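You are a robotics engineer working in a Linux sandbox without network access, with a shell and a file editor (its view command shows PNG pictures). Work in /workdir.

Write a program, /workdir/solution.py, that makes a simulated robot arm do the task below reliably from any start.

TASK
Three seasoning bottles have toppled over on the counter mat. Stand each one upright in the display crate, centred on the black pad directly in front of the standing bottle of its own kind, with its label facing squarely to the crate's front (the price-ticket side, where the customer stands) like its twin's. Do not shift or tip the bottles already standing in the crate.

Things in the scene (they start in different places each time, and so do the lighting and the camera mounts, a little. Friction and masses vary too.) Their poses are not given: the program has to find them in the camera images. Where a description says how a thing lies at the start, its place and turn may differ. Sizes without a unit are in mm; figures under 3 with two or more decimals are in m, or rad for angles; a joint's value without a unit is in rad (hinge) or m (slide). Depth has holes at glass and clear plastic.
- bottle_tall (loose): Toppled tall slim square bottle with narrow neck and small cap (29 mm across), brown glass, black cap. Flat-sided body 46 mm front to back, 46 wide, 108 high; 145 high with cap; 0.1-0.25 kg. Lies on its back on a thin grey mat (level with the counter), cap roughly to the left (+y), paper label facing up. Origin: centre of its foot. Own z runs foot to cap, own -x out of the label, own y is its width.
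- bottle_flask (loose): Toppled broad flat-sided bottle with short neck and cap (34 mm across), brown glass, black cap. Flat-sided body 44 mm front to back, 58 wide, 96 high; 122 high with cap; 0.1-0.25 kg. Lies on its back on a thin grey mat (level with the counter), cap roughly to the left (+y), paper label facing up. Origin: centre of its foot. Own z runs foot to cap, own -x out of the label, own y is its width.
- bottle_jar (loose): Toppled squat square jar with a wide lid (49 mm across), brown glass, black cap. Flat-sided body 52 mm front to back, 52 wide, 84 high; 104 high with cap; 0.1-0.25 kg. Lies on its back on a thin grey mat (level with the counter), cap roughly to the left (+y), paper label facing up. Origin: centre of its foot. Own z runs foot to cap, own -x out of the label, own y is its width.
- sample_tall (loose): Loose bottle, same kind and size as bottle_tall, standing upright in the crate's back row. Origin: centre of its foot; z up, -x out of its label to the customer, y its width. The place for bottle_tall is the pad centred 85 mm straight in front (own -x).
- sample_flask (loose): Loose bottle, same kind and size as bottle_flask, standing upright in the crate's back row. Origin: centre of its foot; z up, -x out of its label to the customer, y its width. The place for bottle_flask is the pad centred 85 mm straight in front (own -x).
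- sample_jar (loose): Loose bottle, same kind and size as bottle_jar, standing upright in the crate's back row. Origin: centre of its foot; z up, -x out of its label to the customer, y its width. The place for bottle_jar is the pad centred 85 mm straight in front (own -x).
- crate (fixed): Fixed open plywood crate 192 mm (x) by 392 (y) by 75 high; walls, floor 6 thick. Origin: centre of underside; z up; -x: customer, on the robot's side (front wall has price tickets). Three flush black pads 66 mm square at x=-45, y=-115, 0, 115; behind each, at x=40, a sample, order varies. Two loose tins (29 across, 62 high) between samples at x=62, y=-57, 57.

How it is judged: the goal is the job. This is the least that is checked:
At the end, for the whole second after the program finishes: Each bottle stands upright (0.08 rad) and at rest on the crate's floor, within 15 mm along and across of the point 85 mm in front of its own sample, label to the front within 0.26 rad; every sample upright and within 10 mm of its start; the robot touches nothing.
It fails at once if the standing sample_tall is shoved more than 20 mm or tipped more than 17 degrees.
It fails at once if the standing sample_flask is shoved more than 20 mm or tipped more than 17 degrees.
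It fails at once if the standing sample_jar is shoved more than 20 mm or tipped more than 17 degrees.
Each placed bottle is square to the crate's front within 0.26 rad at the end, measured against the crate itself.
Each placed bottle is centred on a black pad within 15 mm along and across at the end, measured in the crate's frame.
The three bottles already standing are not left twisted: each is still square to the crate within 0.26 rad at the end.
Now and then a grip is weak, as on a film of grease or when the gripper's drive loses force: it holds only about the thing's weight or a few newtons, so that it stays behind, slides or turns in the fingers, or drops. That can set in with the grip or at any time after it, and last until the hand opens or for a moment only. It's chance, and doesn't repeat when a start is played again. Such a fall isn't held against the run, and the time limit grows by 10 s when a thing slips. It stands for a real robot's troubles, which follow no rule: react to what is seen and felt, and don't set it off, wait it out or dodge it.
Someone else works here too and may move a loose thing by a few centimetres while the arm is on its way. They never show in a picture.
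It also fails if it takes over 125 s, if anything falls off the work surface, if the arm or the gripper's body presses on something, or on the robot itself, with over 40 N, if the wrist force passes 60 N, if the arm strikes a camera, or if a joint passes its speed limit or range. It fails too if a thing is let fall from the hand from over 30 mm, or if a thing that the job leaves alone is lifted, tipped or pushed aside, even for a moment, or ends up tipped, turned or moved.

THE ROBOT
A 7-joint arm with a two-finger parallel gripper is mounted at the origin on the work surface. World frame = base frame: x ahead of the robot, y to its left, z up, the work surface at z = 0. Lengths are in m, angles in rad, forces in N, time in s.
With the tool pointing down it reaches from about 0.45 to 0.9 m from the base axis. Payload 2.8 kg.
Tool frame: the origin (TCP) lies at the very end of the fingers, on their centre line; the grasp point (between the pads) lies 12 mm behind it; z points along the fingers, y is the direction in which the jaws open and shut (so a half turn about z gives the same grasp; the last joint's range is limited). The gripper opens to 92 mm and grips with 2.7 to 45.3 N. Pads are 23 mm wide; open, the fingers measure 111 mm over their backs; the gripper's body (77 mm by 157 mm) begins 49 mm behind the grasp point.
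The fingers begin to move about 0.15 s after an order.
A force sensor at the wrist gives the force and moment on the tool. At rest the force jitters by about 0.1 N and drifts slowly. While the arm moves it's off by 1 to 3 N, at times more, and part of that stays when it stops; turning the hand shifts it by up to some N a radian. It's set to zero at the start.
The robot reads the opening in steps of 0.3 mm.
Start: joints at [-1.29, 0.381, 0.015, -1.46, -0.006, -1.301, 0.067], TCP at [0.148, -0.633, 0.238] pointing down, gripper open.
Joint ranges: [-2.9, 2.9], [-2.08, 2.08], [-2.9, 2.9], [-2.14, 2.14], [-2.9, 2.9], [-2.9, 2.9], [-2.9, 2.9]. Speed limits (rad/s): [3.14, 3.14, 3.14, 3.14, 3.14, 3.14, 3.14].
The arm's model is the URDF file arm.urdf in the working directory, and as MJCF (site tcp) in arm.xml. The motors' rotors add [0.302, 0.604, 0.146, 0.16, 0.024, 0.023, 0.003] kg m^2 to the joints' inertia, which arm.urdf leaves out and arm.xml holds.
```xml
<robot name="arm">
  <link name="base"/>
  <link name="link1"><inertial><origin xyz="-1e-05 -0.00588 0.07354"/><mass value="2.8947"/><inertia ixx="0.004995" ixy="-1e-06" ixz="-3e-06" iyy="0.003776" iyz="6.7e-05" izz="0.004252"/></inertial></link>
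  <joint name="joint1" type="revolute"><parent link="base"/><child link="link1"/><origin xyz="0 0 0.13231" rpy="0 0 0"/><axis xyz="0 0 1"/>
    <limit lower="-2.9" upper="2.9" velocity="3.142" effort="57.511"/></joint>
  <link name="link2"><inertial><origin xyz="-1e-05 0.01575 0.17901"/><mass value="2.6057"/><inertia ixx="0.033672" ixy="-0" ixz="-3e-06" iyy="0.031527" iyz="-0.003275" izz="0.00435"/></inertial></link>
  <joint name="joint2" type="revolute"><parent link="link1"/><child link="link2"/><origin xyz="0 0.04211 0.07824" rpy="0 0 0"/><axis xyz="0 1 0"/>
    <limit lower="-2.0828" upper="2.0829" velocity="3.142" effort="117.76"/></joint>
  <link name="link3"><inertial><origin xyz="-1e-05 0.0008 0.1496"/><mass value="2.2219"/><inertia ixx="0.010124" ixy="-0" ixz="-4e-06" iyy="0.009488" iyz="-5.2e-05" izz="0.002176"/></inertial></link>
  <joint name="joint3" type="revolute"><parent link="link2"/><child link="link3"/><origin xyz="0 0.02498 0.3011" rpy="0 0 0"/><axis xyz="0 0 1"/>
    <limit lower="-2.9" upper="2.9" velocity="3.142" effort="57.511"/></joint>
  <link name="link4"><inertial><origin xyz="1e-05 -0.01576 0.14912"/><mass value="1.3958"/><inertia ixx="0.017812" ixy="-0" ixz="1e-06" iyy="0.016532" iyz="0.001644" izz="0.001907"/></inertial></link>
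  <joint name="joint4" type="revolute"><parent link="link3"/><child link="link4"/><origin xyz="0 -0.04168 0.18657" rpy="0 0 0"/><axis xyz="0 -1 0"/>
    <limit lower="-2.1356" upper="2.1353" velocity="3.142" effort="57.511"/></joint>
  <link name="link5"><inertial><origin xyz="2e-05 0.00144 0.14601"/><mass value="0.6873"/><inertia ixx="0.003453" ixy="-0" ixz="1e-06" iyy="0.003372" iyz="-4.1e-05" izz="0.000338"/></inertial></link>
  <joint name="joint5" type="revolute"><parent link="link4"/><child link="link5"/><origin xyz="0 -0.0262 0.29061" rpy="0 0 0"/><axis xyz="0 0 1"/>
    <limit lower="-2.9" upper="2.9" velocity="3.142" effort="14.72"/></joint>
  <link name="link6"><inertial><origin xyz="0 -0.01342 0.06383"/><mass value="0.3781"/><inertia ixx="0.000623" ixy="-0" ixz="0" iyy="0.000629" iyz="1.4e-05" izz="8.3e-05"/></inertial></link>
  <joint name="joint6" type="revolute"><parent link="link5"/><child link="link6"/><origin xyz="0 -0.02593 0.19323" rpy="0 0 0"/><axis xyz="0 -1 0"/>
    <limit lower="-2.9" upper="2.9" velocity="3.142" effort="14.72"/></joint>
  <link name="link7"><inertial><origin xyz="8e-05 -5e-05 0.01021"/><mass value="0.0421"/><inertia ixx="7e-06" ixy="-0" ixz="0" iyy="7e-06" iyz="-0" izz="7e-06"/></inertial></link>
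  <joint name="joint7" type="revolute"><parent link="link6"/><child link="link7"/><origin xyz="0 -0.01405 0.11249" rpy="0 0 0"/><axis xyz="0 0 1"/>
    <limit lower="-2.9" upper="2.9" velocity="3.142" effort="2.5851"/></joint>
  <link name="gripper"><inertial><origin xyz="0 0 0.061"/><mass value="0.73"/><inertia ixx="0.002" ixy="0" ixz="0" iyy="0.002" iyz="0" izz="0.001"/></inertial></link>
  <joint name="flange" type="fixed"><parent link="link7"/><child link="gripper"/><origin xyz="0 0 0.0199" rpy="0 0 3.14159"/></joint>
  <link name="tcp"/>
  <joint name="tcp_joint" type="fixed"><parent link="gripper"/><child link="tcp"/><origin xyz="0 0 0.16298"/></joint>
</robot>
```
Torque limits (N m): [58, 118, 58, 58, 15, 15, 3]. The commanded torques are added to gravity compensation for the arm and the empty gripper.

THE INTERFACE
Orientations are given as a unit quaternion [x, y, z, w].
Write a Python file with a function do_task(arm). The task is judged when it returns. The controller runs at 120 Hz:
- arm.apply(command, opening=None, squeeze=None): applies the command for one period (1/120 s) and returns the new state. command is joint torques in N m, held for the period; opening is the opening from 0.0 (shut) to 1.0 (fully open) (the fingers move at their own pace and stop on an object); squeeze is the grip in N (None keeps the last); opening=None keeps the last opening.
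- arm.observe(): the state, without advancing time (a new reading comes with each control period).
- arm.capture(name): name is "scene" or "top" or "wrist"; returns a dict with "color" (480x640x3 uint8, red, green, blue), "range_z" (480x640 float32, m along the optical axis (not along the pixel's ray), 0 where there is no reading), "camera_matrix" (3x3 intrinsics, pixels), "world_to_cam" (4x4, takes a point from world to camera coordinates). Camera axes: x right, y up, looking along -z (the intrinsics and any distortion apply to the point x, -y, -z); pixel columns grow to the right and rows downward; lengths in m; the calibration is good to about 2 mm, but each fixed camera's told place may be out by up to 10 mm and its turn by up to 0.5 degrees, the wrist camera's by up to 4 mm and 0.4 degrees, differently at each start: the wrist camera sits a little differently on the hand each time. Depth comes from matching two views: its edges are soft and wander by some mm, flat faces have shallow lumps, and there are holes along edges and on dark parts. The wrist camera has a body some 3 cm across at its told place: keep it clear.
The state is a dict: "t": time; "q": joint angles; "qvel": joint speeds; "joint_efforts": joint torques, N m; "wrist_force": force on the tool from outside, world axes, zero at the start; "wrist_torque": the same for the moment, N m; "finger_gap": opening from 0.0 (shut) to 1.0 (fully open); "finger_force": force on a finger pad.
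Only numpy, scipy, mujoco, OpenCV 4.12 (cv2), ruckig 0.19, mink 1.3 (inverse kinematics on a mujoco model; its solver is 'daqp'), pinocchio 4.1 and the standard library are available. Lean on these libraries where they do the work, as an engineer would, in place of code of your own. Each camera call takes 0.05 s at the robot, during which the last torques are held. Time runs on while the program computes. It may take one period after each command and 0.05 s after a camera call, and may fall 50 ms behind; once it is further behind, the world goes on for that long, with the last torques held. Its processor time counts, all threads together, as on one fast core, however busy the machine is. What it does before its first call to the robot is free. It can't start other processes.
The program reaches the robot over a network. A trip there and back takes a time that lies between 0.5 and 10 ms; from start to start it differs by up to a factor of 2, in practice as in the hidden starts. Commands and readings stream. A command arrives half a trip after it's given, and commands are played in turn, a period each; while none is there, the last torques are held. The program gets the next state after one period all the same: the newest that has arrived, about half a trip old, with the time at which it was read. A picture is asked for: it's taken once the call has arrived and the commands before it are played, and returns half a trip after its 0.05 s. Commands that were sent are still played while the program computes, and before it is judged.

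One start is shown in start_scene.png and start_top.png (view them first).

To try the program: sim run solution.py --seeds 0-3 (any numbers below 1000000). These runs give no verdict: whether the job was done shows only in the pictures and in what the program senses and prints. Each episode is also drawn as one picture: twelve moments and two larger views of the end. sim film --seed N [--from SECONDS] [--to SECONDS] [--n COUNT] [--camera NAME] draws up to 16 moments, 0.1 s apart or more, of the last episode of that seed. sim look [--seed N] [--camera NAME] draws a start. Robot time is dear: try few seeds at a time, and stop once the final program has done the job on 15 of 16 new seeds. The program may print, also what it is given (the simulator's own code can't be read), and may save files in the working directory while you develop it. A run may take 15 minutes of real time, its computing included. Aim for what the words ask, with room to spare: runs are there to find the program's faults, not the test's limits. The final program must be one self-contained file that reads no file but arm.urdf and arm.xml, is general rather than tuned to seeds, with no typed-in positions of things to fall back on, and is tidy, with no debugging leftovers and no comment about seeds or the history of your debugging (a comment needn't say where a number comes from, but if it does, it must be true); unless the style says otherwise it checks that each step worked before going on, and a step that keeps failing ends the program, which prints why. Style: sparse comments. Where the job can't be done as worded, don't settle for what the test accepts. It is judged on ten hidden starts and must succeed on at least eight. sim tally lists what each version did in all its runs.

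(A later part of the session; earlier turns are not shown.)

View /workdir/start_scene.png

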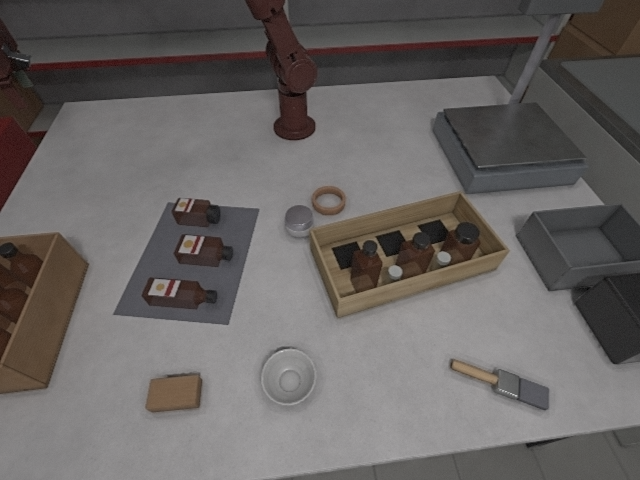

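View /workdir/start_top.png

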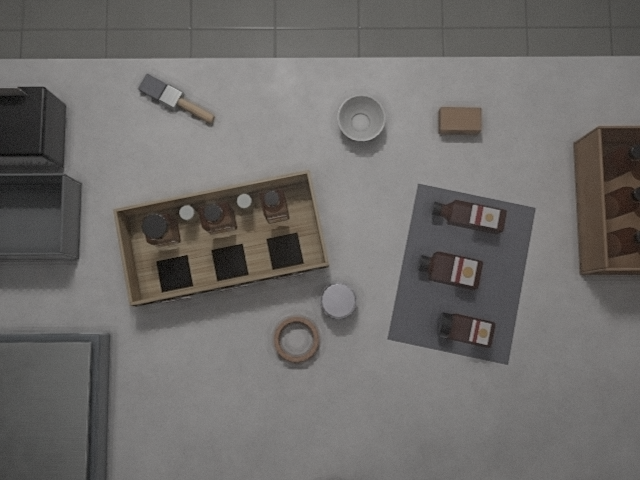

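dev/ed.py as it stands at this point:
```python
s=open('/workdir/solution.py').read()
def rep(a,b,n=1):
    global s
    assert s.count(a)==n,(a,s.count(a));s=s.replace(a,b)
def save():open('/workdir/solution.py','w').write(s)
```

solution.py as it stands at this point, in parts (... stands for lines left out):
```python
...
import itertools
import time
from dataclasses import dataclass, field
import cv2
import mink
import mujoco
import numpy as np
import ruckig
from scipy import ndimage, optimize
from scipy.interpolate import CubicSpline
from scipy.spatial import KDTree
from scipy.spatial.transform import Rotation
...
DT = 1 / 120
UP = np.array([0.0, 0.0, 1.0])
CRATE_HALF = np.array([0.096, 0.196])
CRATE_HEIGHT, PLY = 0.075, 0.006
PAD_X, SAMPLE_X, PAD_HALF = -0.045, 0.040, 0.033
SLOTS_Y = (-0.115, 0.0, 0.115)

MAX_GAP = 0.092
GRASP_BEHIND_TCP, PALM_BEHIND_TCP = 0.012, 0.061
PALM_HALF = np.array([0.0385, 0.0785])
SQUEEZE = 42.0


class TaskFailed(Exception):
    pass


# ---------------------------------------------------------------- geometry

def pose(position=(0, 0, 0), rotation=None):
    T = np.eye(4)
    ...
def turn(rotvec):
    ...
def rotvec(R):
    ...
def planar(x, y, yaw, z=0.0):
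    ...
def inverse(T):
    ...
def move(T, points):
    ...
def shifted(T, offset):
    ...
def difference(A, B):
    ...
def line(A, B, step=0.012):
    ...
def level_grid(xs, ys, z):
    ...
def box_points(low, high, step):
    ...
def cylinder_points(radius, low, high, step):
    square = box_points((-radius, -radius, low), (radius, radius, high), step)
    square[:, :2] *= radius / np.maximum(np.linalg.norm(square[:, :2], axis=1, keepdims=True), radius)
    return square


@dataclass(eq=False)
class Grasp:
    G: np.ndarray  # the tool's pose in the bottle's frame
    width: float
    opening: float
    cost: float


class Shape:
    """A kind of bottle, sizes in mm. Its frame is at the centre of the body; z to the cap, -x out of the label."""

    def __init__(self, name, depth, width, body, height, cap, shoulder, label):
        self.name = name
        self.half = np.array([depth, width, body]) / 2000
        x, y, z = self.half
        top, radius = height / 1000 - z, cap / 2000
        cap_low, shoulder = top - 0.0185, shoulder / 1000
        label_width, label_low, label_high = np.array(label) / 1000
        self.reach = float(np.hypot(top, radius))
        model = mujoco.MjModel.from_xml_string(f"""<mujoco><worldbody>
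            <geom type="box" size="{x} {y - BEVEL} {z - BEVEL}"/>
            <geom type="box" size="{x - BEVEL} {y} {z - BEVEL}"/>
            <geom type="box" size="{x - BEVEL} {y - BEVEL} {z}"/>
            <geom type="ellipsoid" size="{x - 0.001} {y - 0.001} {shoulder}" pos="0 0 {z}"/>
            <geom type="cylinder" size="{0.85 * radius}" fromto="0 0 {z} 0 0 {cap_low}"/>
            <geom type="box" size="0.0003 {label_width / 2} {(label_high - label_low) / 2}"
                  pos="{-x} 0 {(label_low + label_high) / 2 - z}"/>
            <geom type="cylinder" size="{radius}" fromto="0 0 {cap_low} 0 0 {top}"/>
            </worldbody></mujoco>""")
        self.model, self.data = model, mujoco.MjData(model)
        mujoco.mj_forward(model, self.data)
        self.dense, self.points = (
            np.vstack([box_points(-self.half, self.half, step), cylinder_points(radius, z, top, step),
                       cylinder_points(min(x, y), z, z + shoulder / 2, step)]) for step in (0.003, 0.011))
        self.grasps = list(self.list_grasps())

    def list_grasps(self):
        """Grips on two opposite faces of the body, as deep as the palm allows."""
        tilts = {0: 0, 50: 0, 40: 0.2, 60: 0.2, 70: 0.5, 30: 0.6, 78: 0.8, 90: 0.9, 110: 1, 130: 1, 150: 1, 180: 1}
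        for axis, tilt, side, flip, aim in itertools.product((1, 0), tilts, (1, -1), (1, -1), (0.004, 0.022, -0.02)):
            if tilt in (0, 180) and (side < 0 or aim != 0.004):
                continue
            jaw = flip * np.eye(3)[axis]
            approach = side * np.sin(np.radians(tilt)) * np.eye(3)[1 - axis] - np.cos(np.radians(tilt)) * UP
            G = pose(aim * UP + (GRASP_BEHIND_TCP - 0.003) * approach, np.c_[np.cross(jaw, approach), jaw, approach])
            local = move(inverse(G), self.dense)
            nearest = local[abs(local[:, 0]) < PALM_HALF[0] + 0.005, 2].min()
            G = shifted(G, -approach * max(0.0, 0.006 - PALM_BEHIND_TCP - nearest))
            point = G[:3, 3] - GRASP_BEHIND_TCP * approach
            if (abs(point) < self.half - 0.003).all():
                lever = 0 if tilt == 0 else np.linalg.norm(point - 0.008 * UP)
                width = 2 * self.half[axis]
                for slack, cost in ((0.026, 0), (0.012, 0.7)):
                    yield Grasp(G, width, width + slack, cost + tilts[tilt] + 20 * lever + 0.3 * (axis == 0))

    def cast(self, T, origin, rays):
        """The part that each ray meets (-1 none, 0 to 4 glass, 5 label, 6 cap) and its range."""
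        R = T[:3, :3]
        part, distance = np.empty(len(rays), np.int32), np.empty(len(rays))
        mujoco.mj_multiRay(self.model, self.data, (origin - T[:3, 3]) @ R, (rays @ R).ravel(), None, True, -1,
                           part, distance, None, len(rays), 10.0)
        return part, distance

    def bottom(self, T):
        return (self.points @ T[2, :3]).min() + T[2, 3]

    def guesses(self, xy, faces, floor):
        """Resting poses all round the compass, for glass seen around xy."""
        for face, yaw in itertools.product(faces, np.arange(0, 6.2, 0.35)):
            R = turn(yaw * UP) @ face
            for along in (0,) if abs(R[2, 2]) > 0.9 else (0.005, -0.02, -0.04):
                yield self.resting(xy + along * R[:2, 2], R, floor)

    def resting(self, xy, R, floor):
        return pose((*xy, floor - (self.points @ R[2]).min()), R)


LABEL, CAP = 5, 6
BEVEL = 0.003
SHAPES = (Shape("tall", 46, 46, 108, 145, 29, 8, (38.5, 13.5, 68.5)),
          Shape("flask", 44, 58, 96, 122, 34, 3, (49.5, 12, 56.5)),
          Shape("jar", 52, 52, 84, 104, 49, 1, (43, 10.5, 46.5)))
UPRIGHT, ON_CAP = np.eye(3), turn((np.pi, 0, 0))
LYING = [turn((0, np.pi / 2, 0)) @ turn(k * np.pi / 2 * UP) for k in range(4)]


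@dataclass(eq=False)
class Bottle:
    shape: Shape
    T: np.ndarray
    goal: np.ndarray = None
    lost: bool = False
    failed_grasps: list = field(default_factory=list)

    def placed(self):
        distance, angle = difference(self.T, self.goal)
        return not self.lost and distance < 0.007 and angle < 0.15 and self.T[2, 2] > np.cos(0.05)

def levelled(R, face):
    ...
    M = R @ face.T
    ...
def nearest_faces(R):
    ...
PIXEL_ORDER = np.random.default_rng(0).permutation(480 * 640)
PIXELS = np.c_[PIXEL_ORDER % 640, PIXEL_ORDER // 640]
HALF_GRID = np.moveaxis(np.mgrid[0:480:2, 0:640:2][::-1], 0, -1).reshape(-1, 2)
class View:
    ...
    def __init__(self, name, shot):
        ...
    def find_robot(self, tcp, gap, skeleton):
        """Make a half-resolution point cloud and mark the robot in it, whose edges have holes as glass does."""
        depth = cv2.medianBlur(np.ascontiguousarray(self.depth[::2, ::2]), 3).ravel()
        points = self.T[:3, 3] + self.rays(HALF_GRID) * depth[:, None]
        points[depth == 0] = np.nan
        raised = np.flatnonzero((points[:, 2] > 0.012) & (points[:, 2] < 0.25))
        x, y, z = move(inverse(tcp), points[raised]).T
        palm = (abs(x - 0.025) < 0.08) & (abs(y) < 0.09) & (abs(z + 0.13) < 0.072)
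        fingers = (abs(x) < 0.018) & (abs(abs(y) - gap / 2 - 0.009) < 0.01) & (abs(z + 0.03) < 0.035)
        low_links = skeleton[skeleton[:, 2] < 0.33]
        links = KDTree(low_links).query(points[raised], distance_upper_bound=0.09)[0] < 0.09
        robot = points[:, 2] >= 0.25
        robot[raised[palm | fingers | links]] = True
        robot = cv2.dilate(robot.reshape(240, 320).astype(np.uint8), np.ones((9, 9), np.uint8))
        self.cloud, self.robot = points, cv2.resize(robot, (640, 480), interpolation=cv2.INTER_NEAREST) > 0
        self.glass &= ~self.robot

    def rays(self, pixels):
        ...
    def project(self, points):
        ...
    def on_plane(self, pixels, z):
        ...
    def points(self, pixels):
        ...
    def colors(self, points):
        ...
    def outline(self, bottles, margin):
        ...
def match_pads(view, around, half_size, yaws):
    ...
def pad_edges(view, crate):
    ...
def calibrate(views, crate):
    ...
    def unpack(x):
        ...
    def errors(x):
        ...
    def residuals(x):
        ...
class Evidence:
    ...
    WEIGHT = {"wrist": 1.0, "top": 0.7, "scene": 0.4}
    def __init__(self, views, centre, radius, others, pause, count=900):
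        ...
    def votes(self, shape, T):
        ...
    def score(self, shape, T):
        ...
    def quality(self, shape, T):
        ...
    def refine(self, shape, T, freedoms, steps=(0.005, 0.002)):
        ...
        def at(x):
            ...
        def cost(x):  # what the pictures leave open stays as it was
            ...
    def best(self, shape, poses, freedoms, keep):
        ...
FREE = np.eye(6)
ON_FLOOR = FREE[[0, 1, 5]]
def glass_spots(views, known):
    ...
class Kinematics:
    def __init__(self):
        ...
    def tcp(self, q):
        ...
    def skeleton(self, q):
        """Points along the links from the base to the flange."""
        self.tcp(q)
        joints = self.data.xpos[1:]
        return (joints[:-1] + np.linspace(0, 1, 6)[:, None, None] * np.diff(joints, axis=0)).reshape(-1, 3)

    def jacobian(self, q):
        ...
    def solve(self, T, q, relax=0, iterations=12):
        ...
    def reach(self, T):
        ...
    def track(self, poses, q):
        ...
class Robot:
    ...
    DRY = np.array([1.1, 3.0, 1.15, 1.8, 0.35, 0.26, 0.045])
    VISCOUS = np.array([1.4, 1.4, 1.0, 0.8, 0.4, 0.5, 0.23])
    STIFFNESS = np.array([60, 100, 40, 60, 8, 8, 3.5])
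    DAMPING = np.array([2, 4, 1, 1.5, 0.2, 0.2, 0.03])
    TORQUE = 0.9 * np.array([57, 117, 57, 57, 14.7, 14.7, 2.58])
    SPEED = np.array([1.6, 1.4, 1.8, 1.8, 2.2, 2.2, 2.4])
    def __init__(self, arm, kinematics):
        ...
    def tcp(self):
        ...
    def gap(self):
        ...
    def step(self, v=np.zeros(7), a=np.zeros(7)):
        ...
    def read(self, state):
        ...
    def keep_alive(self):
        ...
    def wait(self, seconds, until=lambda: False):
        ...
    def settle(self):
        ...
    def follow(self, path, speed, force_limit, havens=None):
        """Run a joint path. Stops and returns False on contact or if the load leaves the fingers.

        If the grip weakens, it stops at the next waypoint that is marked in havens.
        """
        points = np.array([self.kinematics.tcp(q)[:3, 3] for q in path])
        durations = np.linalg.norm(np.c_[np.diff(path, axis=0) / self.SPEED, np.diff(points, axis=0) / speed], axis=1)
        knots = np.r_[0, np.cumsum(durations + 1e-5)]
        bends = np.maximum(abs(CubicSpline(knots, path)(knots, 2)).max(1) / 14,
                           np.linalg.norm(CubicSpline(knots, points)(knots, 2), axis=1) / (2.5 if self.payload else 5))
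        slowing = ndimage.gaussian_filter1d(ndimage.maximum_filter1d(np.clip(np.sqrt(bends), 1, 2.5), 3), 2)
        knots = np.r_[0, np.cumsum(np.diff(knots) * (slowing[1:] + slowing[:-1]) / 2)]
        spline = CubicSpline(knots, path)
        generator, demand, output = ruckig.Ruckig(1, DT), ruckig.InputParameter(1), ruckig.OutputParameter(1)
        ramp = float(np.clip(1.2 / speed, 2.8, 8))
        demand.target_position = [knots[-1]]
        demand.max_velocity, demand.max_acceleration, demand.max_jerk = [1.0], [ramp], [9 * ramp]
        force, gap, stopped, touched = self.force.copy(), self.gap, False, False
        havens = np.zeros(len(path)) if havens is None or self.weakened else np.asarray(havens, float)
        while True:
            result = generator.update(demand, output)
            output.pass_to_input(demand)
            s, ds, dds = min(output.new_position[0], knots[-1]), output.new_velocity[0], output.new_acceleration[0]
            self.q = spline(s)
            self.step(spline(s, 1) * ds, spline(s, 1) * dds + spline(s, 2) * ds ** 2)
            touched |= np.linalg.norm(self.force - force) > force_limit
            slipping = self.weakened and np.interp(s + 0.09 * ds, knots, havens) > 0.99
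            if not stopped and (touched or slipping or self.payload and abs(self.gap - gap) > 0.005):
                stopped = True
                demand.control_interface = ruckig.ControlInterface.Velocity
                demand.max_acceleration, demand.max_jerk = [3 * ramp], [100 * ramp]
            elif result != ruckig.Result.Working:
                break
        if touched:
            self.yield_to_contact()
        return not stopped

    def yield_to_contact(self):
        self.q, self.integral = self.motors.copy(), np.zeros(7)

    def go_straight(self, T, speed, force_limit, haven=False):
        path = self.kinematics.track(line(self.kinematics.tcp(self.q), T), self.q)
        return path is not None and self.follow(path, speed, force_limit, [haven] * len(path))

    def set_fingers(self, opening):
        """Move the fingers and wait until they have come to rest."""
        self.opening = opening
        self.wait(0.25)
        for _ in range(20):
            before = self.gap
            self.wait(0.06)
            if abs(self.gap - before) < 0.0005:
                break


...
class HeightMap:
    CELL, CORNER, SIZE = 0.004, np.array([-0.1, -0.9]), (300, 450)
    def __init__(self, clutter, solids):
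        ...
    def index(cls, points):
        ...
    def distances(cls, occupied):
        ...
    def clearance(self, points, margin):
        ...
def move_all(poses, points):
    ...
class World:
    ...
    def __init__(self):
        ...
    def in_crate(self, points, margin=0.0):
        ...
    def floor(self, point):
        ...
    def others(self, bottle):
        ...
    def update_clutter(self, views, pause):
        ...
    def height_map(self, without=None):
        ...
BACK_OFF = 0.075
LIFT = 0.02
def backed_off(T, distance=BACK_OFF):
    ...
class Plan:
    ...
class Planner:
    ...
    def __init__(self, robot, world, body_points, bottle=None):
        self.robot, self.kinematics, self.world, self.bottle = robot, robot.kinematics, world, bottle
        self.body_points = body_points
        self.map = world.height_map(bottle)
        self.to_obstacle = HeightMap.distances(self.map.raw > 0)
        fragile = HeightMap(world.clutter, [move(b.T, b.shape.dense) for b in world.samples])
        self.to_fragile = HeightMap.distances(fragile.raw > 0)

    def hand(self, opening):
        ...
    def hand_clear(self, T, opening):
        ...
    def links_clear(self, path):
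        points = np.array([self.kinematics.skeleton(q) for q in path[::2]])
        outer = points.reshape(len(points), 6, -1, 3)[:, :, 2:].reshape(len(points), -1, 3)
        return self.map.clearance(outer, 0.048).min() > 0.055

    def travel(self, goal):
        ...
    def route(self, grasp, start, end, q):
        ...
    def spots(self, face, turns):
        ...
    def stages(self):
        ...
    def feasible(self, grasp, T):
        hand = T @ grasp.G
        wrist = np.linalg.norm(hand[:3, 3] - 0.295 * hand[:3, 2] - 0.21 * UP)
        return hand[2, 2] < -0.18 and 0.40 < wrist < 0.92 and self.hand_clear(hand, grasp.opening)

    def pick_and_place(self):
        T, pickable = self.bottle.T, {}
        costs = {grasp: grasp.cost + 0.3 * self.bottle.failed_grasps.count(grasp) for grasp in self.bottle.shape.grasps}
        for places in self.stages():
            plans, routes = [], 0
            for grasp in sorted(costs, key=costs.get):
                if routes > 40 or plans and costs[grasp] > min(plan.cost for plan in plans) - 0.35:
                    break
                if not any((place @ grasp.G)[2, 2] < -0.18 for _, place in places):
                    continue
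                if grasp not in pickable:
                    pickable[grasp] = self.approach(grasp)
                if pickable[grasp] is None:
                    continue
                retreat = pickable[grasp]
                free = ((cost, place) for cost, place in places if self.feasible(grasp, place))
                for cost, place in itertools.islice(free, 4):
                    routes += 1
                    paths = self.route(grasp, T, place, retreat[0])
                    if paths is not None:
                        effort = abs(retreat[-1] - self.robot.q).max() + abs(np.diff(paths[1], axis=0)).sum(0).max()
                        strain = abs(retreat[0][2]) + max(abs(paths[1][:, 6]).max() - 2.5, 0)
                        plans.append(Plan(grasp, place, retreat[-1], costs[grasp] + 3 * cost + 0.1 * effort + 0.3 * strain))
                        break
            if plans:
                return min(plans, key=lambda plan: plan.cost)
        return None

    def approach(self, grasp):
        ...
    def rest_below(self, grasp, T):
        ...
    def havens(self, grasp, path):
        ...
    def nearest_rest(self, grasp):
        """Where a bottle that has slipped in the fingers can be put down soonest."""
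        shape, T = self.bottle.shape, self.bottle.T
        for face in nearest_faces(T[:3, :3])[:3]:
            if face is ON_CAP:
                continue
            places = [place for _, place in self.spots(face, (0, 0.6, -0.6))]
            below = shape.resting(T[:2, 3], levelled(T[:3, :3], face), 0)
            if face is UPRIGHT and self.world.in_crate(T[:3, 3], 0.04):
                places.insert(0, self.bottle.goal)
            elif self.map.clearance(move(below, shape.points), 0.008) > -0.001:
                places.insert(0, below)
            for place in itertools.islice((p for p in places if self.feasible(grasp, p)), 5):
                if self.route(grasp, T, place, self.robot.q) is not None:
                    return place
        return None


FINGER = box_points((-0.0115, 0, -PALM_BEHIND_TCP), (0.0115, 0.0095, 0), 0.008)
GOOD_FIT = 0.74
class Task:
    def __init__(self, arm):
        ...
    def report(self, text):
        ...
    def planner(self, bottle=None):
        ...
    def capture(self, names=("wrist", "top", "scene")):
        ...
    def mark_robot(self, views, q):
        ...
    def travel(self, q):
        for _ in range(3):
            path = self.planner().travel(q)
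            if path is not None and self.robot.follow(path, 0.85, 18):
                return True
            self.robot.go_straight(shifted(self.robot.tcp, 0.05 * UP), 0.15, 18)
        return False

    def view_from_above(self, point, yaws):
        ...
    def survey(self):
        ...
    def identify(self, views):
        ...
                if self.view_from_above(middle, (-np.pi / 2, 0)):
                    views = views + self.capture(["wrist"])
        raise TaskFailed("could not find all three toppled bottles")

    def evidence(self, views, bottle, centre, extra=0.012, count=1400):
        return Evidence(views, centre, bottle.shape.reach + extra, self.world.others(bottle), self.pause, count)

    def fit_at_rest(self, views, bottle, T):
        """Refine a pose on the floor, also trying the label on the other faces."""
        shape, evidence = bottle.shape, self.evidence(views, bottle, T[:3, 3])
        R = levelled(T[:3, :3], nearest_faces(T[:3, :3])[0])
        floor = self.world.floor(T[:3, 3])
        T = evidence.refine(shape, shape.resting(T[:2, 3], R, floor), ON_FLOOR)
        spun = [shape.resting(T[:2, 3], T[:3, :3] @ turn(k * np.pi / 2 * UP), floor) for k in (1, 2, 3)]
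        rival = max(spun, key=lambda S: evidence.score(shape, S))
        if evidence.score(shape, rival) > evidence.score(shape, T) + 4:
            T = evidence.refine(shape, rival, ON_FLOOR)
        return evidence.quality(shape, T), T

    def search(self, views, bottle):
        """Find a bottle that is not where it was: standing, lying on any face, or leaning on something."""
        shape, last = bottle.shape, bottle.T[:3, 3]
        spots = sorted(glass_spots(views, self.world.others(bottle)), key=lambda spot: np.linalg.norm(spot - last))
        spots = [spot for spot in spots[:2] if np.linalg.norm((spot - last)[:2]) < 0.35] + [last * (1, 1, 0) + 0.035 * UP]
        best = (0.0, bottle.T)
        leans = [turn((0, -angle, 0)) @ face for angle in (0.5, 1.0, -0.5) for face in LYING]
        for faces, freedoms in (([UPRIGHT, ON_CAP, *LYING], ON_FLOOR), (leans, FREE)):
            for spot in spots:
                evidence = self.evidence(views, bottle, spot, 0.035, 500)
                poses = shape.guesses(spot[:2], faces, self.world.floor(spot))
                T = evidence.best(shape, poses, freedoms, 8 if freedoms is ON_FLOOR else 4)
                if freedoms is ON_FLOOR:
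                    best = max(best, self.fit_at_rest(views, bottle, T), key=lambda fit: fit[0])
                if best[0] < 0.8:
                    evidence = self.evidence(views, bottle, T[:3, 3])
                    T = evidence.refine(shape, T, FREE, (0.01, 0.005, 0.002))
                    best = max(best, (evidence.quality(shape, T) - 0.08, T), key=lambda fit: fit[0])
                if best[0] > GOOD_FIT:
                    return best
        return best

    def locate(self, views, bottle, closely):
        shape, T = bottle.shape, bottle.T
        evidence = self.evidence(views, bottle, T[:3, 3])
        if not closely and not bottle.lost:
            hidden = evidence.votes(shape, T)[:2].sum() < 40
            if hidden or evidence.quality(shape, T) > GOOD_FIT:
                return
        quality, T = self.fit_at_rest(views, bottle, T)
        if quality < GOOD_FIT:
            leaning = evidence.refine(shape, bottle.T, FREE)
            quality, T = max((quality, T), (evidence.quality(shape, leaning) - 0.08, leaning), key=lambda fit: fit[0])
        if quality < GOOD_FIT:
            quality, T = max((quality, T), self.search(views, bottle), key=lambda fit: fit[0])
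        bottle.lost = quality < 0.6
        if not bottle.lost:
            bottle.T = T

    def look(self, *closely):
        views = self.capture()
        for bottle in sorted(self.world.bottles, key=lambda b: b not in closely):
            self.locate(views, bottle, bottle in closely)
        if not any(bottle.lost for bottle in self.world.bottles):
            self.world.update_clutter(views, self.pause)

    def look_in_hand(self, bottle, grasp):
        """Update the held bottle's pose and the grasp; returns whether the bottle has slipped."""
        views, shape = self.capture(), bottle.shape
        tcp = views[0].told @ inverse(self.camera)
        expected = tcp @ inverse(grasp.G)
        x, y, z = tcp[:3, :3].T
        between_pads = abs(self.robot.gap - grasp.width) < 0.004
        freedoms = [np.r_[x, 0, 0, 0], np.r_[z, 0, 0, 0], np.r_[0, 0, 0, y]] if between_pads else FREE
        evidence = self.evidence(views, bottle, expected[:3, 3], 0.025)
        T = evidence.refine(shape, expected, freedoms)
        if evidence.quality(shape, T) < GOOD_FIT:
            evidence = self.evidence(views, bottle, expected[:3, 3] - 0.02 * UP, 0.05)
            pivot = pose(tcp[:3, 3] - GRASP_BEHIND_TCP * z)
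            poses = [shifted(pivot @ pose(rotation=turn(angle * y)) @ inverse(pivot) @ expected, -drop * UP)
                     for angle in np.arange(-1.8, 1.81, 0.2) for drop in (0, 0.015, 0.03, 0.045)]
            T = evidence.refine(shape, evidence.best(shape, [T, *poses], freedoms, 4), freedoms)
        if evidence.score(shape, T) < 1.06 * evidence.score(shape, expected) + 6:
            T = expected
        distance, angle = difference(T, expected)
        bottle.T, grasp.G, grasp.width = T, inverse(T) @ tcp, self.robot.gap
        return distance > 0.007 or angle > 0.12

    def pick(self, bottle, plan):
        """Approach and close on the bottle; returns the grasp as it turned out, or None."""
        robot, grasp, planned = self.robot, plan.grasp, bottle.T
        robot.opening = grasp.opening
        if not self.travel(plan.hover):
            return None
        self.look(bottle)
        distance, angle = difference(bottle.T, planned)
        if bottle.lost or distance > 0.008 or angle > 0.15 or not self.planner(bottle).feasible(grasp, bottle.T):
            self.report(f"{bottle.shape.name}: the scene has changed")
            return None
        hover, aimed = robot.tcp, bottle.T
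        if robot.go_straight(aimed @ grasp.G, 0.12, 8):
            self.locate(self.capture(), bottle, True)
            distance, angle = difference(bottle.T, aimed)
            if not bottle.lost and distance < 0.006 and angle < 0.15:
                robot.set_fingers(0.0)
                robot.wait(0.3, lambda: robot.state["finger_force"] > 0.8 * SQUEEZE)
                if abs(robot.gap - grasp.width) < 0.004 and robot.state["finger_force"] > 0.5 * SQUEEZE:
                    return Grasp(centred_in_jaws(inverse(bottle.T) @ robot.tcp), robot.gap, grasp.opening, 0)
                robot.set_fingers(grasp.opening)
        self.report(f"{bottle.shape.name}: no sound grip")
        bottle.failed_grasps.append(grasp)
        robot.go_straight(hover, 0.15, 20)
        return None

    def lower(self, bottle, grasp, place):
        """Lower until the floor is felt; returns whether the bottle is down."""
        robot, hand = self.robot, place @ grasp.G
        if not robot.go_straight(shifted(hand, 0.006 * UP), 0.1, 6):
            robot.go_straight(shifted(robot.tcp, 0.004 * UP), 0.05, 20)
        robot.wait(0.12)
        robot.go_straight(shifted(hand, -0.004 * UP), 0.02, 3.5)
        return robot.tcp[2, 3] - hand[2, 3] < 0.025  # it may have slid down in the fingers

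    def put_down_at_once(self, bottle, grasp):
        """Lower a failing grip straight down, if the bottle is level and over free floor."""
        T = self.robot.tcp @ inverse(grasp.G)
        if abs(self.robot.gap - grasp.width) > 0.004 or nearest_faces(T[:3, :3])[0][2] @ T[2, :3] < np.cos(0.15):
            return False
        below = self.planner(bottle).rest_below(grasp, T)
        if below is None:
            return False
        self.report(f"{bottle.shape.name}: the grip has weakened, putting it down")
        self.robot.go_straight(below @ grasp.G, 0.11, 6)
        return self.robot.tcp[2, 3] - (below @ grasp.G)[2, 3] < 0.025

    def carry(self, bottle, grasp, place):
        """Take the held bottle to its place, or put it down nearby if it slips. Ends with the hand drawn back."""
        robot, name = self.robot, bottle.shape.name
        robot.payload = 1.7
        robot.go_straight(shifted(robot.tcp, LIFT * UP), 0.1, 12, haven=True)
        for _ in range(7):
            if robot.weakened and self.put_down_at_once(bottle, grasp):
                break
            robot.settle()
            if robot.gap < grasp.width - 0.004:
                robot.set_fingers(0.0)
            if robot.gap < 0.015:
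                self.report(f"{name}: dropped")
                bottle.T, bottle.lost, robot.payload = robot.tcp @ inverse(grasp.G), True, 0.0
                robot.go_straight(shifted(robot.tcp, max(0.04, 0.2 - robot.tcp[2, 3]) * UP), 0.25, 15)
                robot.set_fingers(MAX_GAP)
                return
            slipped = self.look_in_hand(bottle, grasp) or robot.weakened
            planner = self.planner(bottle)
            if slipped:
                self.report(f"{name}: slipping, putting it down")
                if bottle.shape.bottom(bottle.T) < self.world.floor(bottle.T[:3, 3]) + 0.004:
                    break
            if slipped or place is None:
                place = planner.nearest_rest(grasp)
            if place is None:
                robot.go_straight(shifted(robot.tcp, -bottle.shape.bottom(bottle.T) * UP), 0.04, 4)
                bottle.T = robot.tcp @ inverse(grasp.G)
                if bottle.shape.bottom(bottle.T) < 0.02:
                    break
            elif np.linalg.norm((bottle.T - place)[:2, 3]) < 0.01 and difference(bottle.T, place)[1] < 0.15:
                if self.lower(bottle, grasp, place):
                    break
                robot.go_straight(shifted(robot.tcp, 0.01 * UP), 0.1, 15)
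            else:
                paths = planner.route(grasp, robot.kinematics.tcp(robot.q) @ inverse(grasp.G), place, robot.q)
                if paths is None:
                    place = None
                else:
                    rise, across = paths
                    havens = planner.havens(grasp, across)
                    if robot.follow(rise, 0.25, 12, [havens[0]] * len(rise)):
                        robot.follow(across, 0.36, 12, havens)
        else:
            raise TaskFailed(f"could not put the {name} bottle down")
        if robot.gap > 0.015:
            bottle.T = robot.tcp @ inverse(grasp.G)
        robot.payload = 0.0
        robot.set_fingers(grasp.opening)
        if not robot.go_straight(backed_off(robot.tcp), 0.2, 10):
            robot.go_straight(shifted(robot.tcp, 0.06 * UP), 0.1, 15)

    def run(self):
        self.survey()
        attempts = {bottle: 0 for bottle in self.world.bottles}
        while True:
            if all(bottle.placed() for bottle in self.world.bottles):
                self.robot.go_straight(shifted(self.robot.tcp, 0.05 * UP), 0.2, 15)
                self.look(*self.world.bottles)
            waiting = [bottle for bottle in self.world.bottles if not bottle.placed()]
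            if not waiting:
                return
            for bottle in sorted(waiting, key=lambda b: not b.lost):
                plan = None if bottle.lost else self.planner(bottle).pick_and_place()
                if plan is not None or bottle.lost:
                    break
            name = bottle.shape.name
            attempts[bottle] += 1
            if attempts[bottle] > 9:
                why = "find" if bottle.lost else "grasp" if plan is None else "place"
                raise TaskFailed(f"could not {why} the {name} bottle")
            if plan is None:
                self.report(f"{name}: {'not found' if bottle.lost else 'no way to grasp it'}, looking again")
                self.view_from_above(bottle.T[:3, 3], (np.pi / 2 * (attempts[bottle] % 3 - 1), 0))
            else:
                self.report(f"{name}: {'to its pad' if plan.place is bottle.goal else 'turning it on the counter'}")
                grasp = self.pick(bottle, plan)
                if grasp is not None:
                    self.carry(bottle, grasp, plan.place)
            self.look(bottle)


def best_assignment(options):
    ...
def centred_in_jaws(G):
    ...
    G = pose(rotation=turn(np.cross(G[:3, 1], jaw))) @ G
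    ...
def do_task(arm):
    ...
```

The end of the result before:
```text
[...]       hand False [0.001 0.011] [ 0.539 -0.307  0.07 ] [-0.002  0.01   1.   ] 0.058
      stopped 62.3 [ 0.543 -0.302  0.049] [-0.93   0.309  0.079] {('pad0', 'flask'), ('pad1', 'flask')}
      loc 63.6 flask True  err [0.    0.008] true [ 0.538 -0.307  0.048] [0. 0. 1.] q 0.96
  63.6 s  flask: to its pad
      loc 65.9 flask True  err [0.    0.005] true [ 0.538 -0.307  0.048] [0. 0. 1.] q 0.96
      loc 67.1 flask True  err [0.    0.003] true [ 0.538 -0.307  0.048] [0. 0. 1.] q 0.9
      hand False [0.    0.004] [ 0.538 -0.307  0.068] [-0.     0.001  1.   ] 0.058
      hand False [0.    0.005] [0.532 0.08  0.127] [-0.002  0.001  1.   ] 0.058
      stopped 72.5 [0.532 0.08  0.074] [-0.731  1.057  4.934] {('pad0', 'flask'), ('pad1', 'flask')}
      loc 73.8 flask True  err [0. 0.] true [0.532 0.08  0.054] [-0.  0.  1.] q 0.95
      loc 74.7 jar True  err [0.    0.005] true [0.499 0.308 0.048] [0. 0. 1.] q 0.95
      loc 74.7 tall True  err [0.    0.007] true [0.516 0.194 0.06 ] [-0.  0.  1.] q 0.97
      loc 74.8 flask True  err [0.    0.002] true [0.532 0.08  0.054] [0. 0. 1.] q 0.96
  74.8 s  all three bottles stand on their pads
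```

```bash
cd /workdir; cat > dev/e4.py <<'E'
from ed import *
import ed
rep('''    failed_grasps: list = field(default_factory=list)
''','''    failed_grasps: list = field(default_factory=list)
    sides: np.ndarray = field(default_factory=lambda: np.array([0.0, -60, -60, -60]))  # label votes by quarter turn

    def label_in_doubt(self):
        return self.sides[1:].max() > -12
''')
a=ed.s.index("    def fit_at_rest(");b=ed.s.index("    def search(")
ed.s=ed.s[:a]+'''    def fit_at_rest(self, views, bottle, T):
        shape, evidence = bottle.shape, self.evidence(views, bottle, T[:3, 3])
        R = levelled(T[:3, :3], nearest_faces(T[:3, :3])[0])
        T = evidence.refine(shape, shape.resting(T[:2, 3], R, self.world.floor(T[:3, 3])), ON_FLOOR)
        return evidence.quality(shape, T), T

    def check_label(self, views, bottle):
        """Add this look's votes on which face has the label, and turn the pose if another face leads."""
        shape, evidence = bottle.shape, self.evidence(views, bottle, bottle.T[:3, 3])
        poses = [bottle.T @ planar(0, 0, k * np.pi / 2) for k in range(4)]
        poses = [shifted(T, (shape.bottom(bottle.T) - shape.bottom(T)) * UP) for T in poses]
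        scores = np.array([evidence.score(shape, T) for T in poses])
        gains = scores - scores[0]
        votes = bottle.sides + np.sign(gains) * np.maximum(abs(gains) - 6, 0)
        best = votes.argmax()
        bottle.T, bottle.sides = poses[best], np.maximum(np.roll(votes - votes[best], -best), -60)

'''+ed.s[b:]
rep('''        if quality < GOOD_FIT:
            quality, T = max((quality, T), self.search(views, bottle), key=lambda fit: fit[0])
        bottle.lost = quality < 0.6
        if not bottle.lost:
            bottle.T = T
''','''        if quality < GOOD_FIT:
            quality, T = max((quality, T), self.search(views, bottle), key=lambda fit: fit[0])
        if quality > 0.6:
            if bottle.lost or difference(T, bottle.T)[1] > 0.6:
                bottle.sides = np.zeros(4)
            bottle.T = T
            self.check_label(views, bottle)
        bottle.lost = quality <= 0.6
''')
rep('''    def look_in_hand(''','''    def find_label(self, bottle):
        """Look from the sides until it is clear which face has the label."""
        for attempt in range(3):
            if bottle.lost or not bottle.label_in_doubt():
                return
            normals = [(bottle.T @ planar(0, 0, k * np.pi / 2))[:3, 0] * -1 for k in np.argsort(-bottle.sides)]
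            sideways = [n for n in normals if abs(n[2]) < 0.8]
            normal = sideways[attempt % len(sideways)]
            yaw = np.arctan2(normal[1], normal[0])
            if self.view_from_above(bottle.T[:3, 3] + 0.13 * normal, (yaw + np.pi / 2, yaw - np.pi / 2)):
                self.look(bottle)

    def look_in_hand(''')
rep('''            self.look(bottle)


def best''','''            self.look(bottle)
            self.find_label(bottle)


def best''')
rep('''        if evidence.quality(shape, T) < GOOD_FIT:
            evidence = self.evidence(views, bottle, expected''','''        if evidence.quality(shape, T) < 0.86 or difference(T, expected)[0] > 0.005:
            evidence = self.evidence(views, bottle, expected''')
rep("expected[:3, 3] - 0.02 * UP, 0.05)","expected[:3, 3] - 0.015 * UP, 0.04)")
rep("< 0.025  # it may","< 0.042  # it may")
rep("(below @ grasp.G)[2, 3] < 0.025","(below @ grasp.G)[2, 3] < 0.042")
rep('''        wrist = np.linalg.norm(hand[:3, 3] - 0.295 * hand[:3, 2] - 0.21 * UP)
        return hand[2, 2] < -0.18 and 0.40 < wrist < 0.92 and self.hand_clear(hand, grasp.opening)
''','''        wrist = [np.linalg.norm(backed_off(hand, d)[:3, 3] - SHOULDER) for d in (WRIST, WRIST + BACK_OFF)]
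        return (hand[2, 2] < -0.18 and 0.40 < min(wrist) and max(wrist) < 0.92
                and self.hand_clear(hand, grasp.opening))

    def free_for(self, grasp, place):
        return (self.map.clearance(move(place, self.bottle.shape.points), 0.004) > -0.001
                and self.feasible(grasp, place))
''')
rep("if self.feasible(grasp, place))\n                for cost","if self.free_for(grasp, place))\n                for cost")
rep("if self.feasible(grasp, p)), 5)","if self.free_for(grasp, p)), 5)")
rep("SQUEEZE = 42.0\n","SQUEEZE = 42.0\nSHOULDER, WRIST = 0.21 * UP, 0.295  # the wrist is this far behind the TCP\n")
rep('''            self.robot.go_straight(shifted(self.robot.tcp, 0.05 * UP), 0.15, 18)
        return False''','''            self.robot.rise(0.05)
        return False''')
rep('''    def set_fingers(''','''    def rise(self, height):
        """Straight up, or from the shoulder where that is out of reach."""
        path = self.kinematics.track(line(self.kinematics.tcp(self.q), shifted(self.tcp, height * UP)), self.q)
        if path is None:
            path = np.linspace(self.q, self.q - 2 * height * np.eye(7)[1], 8)
        self.follow(path, 0.2, 15)

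    def set_fingers(''')
rep("robot.go_straight(shifted(robot.tcp, max(0.04, 0.2 - robot.tcp[2, 3]) * UP), 0.25, 15)","robot.rise(max(0.04, 0.2 - robot.tcp[2, 3]))")
rep("            robot.go_straight(shifted(robot.tcp, 0.06 * UP), 0.1, 15)","            robot.rise(0.06)")
rep("self.robot.go_straight(shifted(self.robot.tcp, 0.05 * UP), 0.2, 15)","self.robot.rise(0.05)")
rep("robot.go_straight(shifted(robot.tcp, 0.01 * UP), 0.1, 15)","robot.rise(0.01)")
rep('''            touched |= np.linalg.norm(self.force - force) > force_limit
''','''            felt = self.force - force
            touched |= -felt @ heading > force_limit or np.linalg.norm(felt) > force_limit + 3
            if touched and speed * ds < 0.25:
                break
''')
rep('''        havens = np.zeros(len(path)) if''','''        heading = (points[-1] - points[0]) / (np.linalg.norm(points[-1] - points[0]) + 1e-6)
        havens = np.zeros(len(path)) if''')
rep('''            self.yield_to_contact()
        return not stopped

    def yield_to_contact(self):
        self.q, self.integral = self.motors.copy(), np.zeros(7)
''','''            self.wait(0.06, self.give_way)
        return not (stopped or touched)

    def give_way(self):
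        self.q, self.integral = self.motors.copy(), np.zeros(7)
''')
rep("            self.wait(0.06, self.give_way)\n","            for _ in range(7):\n                self.q, self.integral = self.motors.copy(), np.zeros(7)\n                self.step()\n")
rep('''
    def give_way(self):
        self.q, self.integral = self.motors.copy(), np.zeros(7)
''','')
rep('''        points = np.array([self.kinematics.skeleton(q) for q in path[::2]])
        outer = points.reshape(len(points), 6, -1, 3)[:, :, 2:].reshape(len(points), -1, 3)
        return self.map.clearance(outer, 0.048).min() > 0.055
''','''        """Whether the forearm and wrist are free; the wider margin allows for what tall clutter hides."""
        links = np.array([self.kinematics.skeleton(q) for q in path[::2]])
        return (self.map.clearance(links[:, 2:], 0.048).min() > 0.055
                and self.clutter.clearance(links[:, 2:5], 0.12).min() > 0.06)
''')
rep('''        """Points along the links from the base to the flange."""''','''        """Points along each link from the base to the flange."""''')
rep('''(joints[:-1] + np.linspace(0, 1, 6)[:, None, None] * np.diff(joints, axis=0)).reshape(-1, 3)''','''joints[:-1, None] + np.linspace(0, 1, 6)[:, None] * np.diff(joints, axis=0)[:, None]''')
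rep("skeleton[skeleton[:, 2] < 0.33]","skeleton[skeleton[..., 2] < 0.33]")
rep('''        self.map = world.height_map(bottle)
''','''        self.map, self.clutter = world.height_map(bottle), HeightMap(world.clutter, [])
''')
save()
E
cd dev; python3 e4.py; cd ..; python3 -c "
from solution import *
k=Kinematics();print(k.skeleton(np.array([0,.4,0,-1.6,0,-1,0]))[:,[0,-1]].round(2))"
time python3 dev/mock.py "range(100,148)" sm > dev/m.txt; grep == dev/m.txt
```

```text
[[[ 0.    0.    0.13]
  [ 0.    0.04  0.21]]

 [[ 0.    0.04  0.21]
  [ 0.12  0.07  0.49]]

 [[ 0.12  0.07  0.49]
  [ 0.19  0.03  0.66]]

 [[ 0.19  0.03  0.66]
  [ 0.45 -0.    0.54]]

 [[ 0.45 -0.    0.54]
  [ 0.63 -0.03  0.46]]

 [[ 0.63 -0.03  0.46]
  [ 0.65 -0.04  0.35]]

 [[ 0.65 -0.04  0.35]
  [ 0.65 -0.04  0.33]]]
== 100 OK t=68 mm=[0.1 0.1 2.8] rad=[0.   0.01 0.01] v=2.39 F=12 {'touch tall/gripper'}
== 101 OK t=72 mm=[0.4 0.1 0.2] rad=[0.   0.01 0.01] v=2.40 F=45 set()
== 102 OK t=63 mm=[6.5 0.4 2. ] rad=[0.02 0.   0.  ] v=2.40 F=43 set()
== 103 OK t=76 mm=[1.  1.3 1.7] rad=[0.01 0.   0.  ] v=2.39 F=22 {'touch jar/gripper'}
== 104 OK t=71 mm=[0.  0.1 0.2] rad=[0.   0.02 0.01] v=2.39 F=42 set()
== 105 OK t=70 mm=[0.1 0.3 0.9] rad=[0. 0. 0.] v=2.39 F=12 set()
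== 106 OK t=64 mm=[0.4 0.  3. ] rad=[0.   0.   0.01] v=2.39 F=41 set()
== 107 OK t=73 mm=[2.3 0.3 1.1] rad=[0.   0.   0.01] v=2.39 F=23 set()
== 108 OK t=77 mm=[0.2 2.3 0.6] rad=[0.01 0.   0.  ] v=2.40 F=14 set()
== 109 OK t=62 mm=[0.2 3.7 1.5] rad=[0.01 0.   0.03] v=2.39 F=16 set()
== 110 OK t=65 mm=[0.2 0.4 1.4] rad=[0.01 0.01 0.  ] v=2.39 F=44 set()
== 111 OK t=82 mm=[0.5 1.7 1. ] rad=[0.02 0.   0.  ] v=2.39 F=14 set()
== 112 OK t=71 mm=[0.3 0.4 0.3] rad=[0.02 0.01 0.  ] v=2.40 F=16 set()
== 113 OK t=71 mm=[0.8 1.1 1.4] rad=[0. 0. 0.] v=2.39 F=48 set()
== 114 OK t=67 mm=[0.7 0.4 1.6] rad=[0.01 0.   0.  ] v=2.39 F=16 set()
== 115 OK t=73 mm=[1.9 0.3 0.5] rad=[0.   0.02 0.  ] v=2.39 F=17 set()
== 116 OK t=72 mm=[1.8 2.2 2.8] rad=[0.   0.   0.03] v=2.40 F=57 set()
== 117 OK t=66 mm=[0.1 1.5 1.5] rad=[0.03 0.02 0.01] v=2.39 F=14 set()
== 118 OK t=71 mm=[2.9 1.4 1.6] rad=[0.01 0.   0.02] v=2.39 F=18 set()
== 119 OK t=72 mm=[0.4 0.2 1.3] rad=[0.02 0.01 0.01] v=2.40 F=14 set()
== 120 OK t=61 mm=[0.3 1.1 2.4] rad=[0.01 0.   0.  ] v=2.39 F=16 set()
== 121 OK t=61 mm=[0.2 2.  0.6] rad=[0.   0.02 0.01] v=2.40 F=17 set()
== 122 OK t=65 mm=[0.9 0.5 0.2] rad=[0.   0.01 0.01] v=2.39 F=54 set()
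== 123 OK t=69 mm=[1.  0.7 0.3] rad=[0.01 0.   0.02] v=2.39 F=35 set()
== 124 OK t=63 mm=[0.1 0.1 1.6] rad=[0.   0.03 0.  ] v=2.40 F=49 {'touch flask/gripper'}
== 125 OK t=64 mm=[0.3 2.4 2.2] rad=[0.01 0.01 0.  ] v=2.39 F=34 set()
== 126 OK t=74 mm=[0.3 2.3 0.8] rad=[0.01 0.   0.  ] v=2.39 F=31 set()
== 127 OK t=69 mm=[0.2 0.6 1.3] rad=[0.01 0.01 0.02] v=2.39 F=13 set()
== 128 OK t=71 mm=[2.5 0.8 1.5] rad=[0.   0.   0.01] v=2.39 F=19 set()
== 129 OK t=91 mm=[2.9 0.3 0.2] rad=[0.01 0.01 0.01] v=2.40 F=17 set()
== 130 OK t=64 mm=[3.  1.6 2.1] rad=[0.   0.   0.05] v=2.39 F=37 set()
== 131 OK t=66 mm=[0.1 1.6 2.9] rad=[0.   0.   0.02] v=2.39 F=18 set()
== 132 OK t=78 mm=[0.3 0.5 1.8] rad=[0.   0.   0.01] v=2.39 F=41 set()
== 133 OK t=73 mm=[2.  0.1 0.2] rad=[0.01 0.03 0.  ] v=2.39 F=15 set()
== 134 OK t=65 mm=[1.9 0.2 0.8] rad=[0.05 0.01 0.01] v=2.39 F=11 set()
== 135 OK t=67 mm=[1.7 0.6 1.1] rad=[0. 0. 0.] v=2.40 F=15 set()
== 136 OK t=64 mm=[0.5 1.4 1.5] rad=[0.01 0.01 0.01] v=2.39 F=11 set()
== 137 OK t=67 mm=[0.8 1.8 1.8] rad=[0.   0.02 0.  ] v=2.39 F=20 set()
== 138 OK t=63 mm=[0.5 0.2 1.7] rad=[0.   0.01 0.  ] v=2.39 F=39 {'touch link6/world'}
== 139 OK t=71 mm=[1.1 0.3 1.7] rad=[0.04 0.   0.  ] v=2.39 F=37 set()
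== 140 OK t=69 mm=[0.4 0.9 1.4] rad=[0.01 0.01 0.  ] v=2.39 F=34 {'touch jar/gripper'}
== 141 OK t=67 mm=[0.3 0.3 1. ] rad=[0.01 0.02 0.  ] v=2.39 F=11 set()
== 142 OK t=66 mm=[0.4 0.2 0.3] rad=[0.02 0.   0.  ] v=2.40 F=23 {'touch gripper/tall'}
== 143 OK t=65 mm=[0.3 2.1 1.5] rad=[0.   0.02 0.02] v=2.98 F=18 set()
== 144 OK t=75 mm=[0.4 2.6 0.5] rad=[0.04 0.   0.01] v=2.39 F=17 set()
== 145 OK t=65 mm=[1.6 0.9 0.2] rad=[0.   0.   0.01] v=2.40 F=14 set()
== 146 OK t=65 mm=[2.3 0.3 1.3] rad=[0.01 0.01 0.01] v=2.39 F=28 set()
== 147 OK t=63 mm=[1.8 1.5 4.5] rad=[0.01 0.   0.  ] v=2.39 F=14 set()

real	4m4.073s
user	15m47.900s
sys	0m0.702s
```

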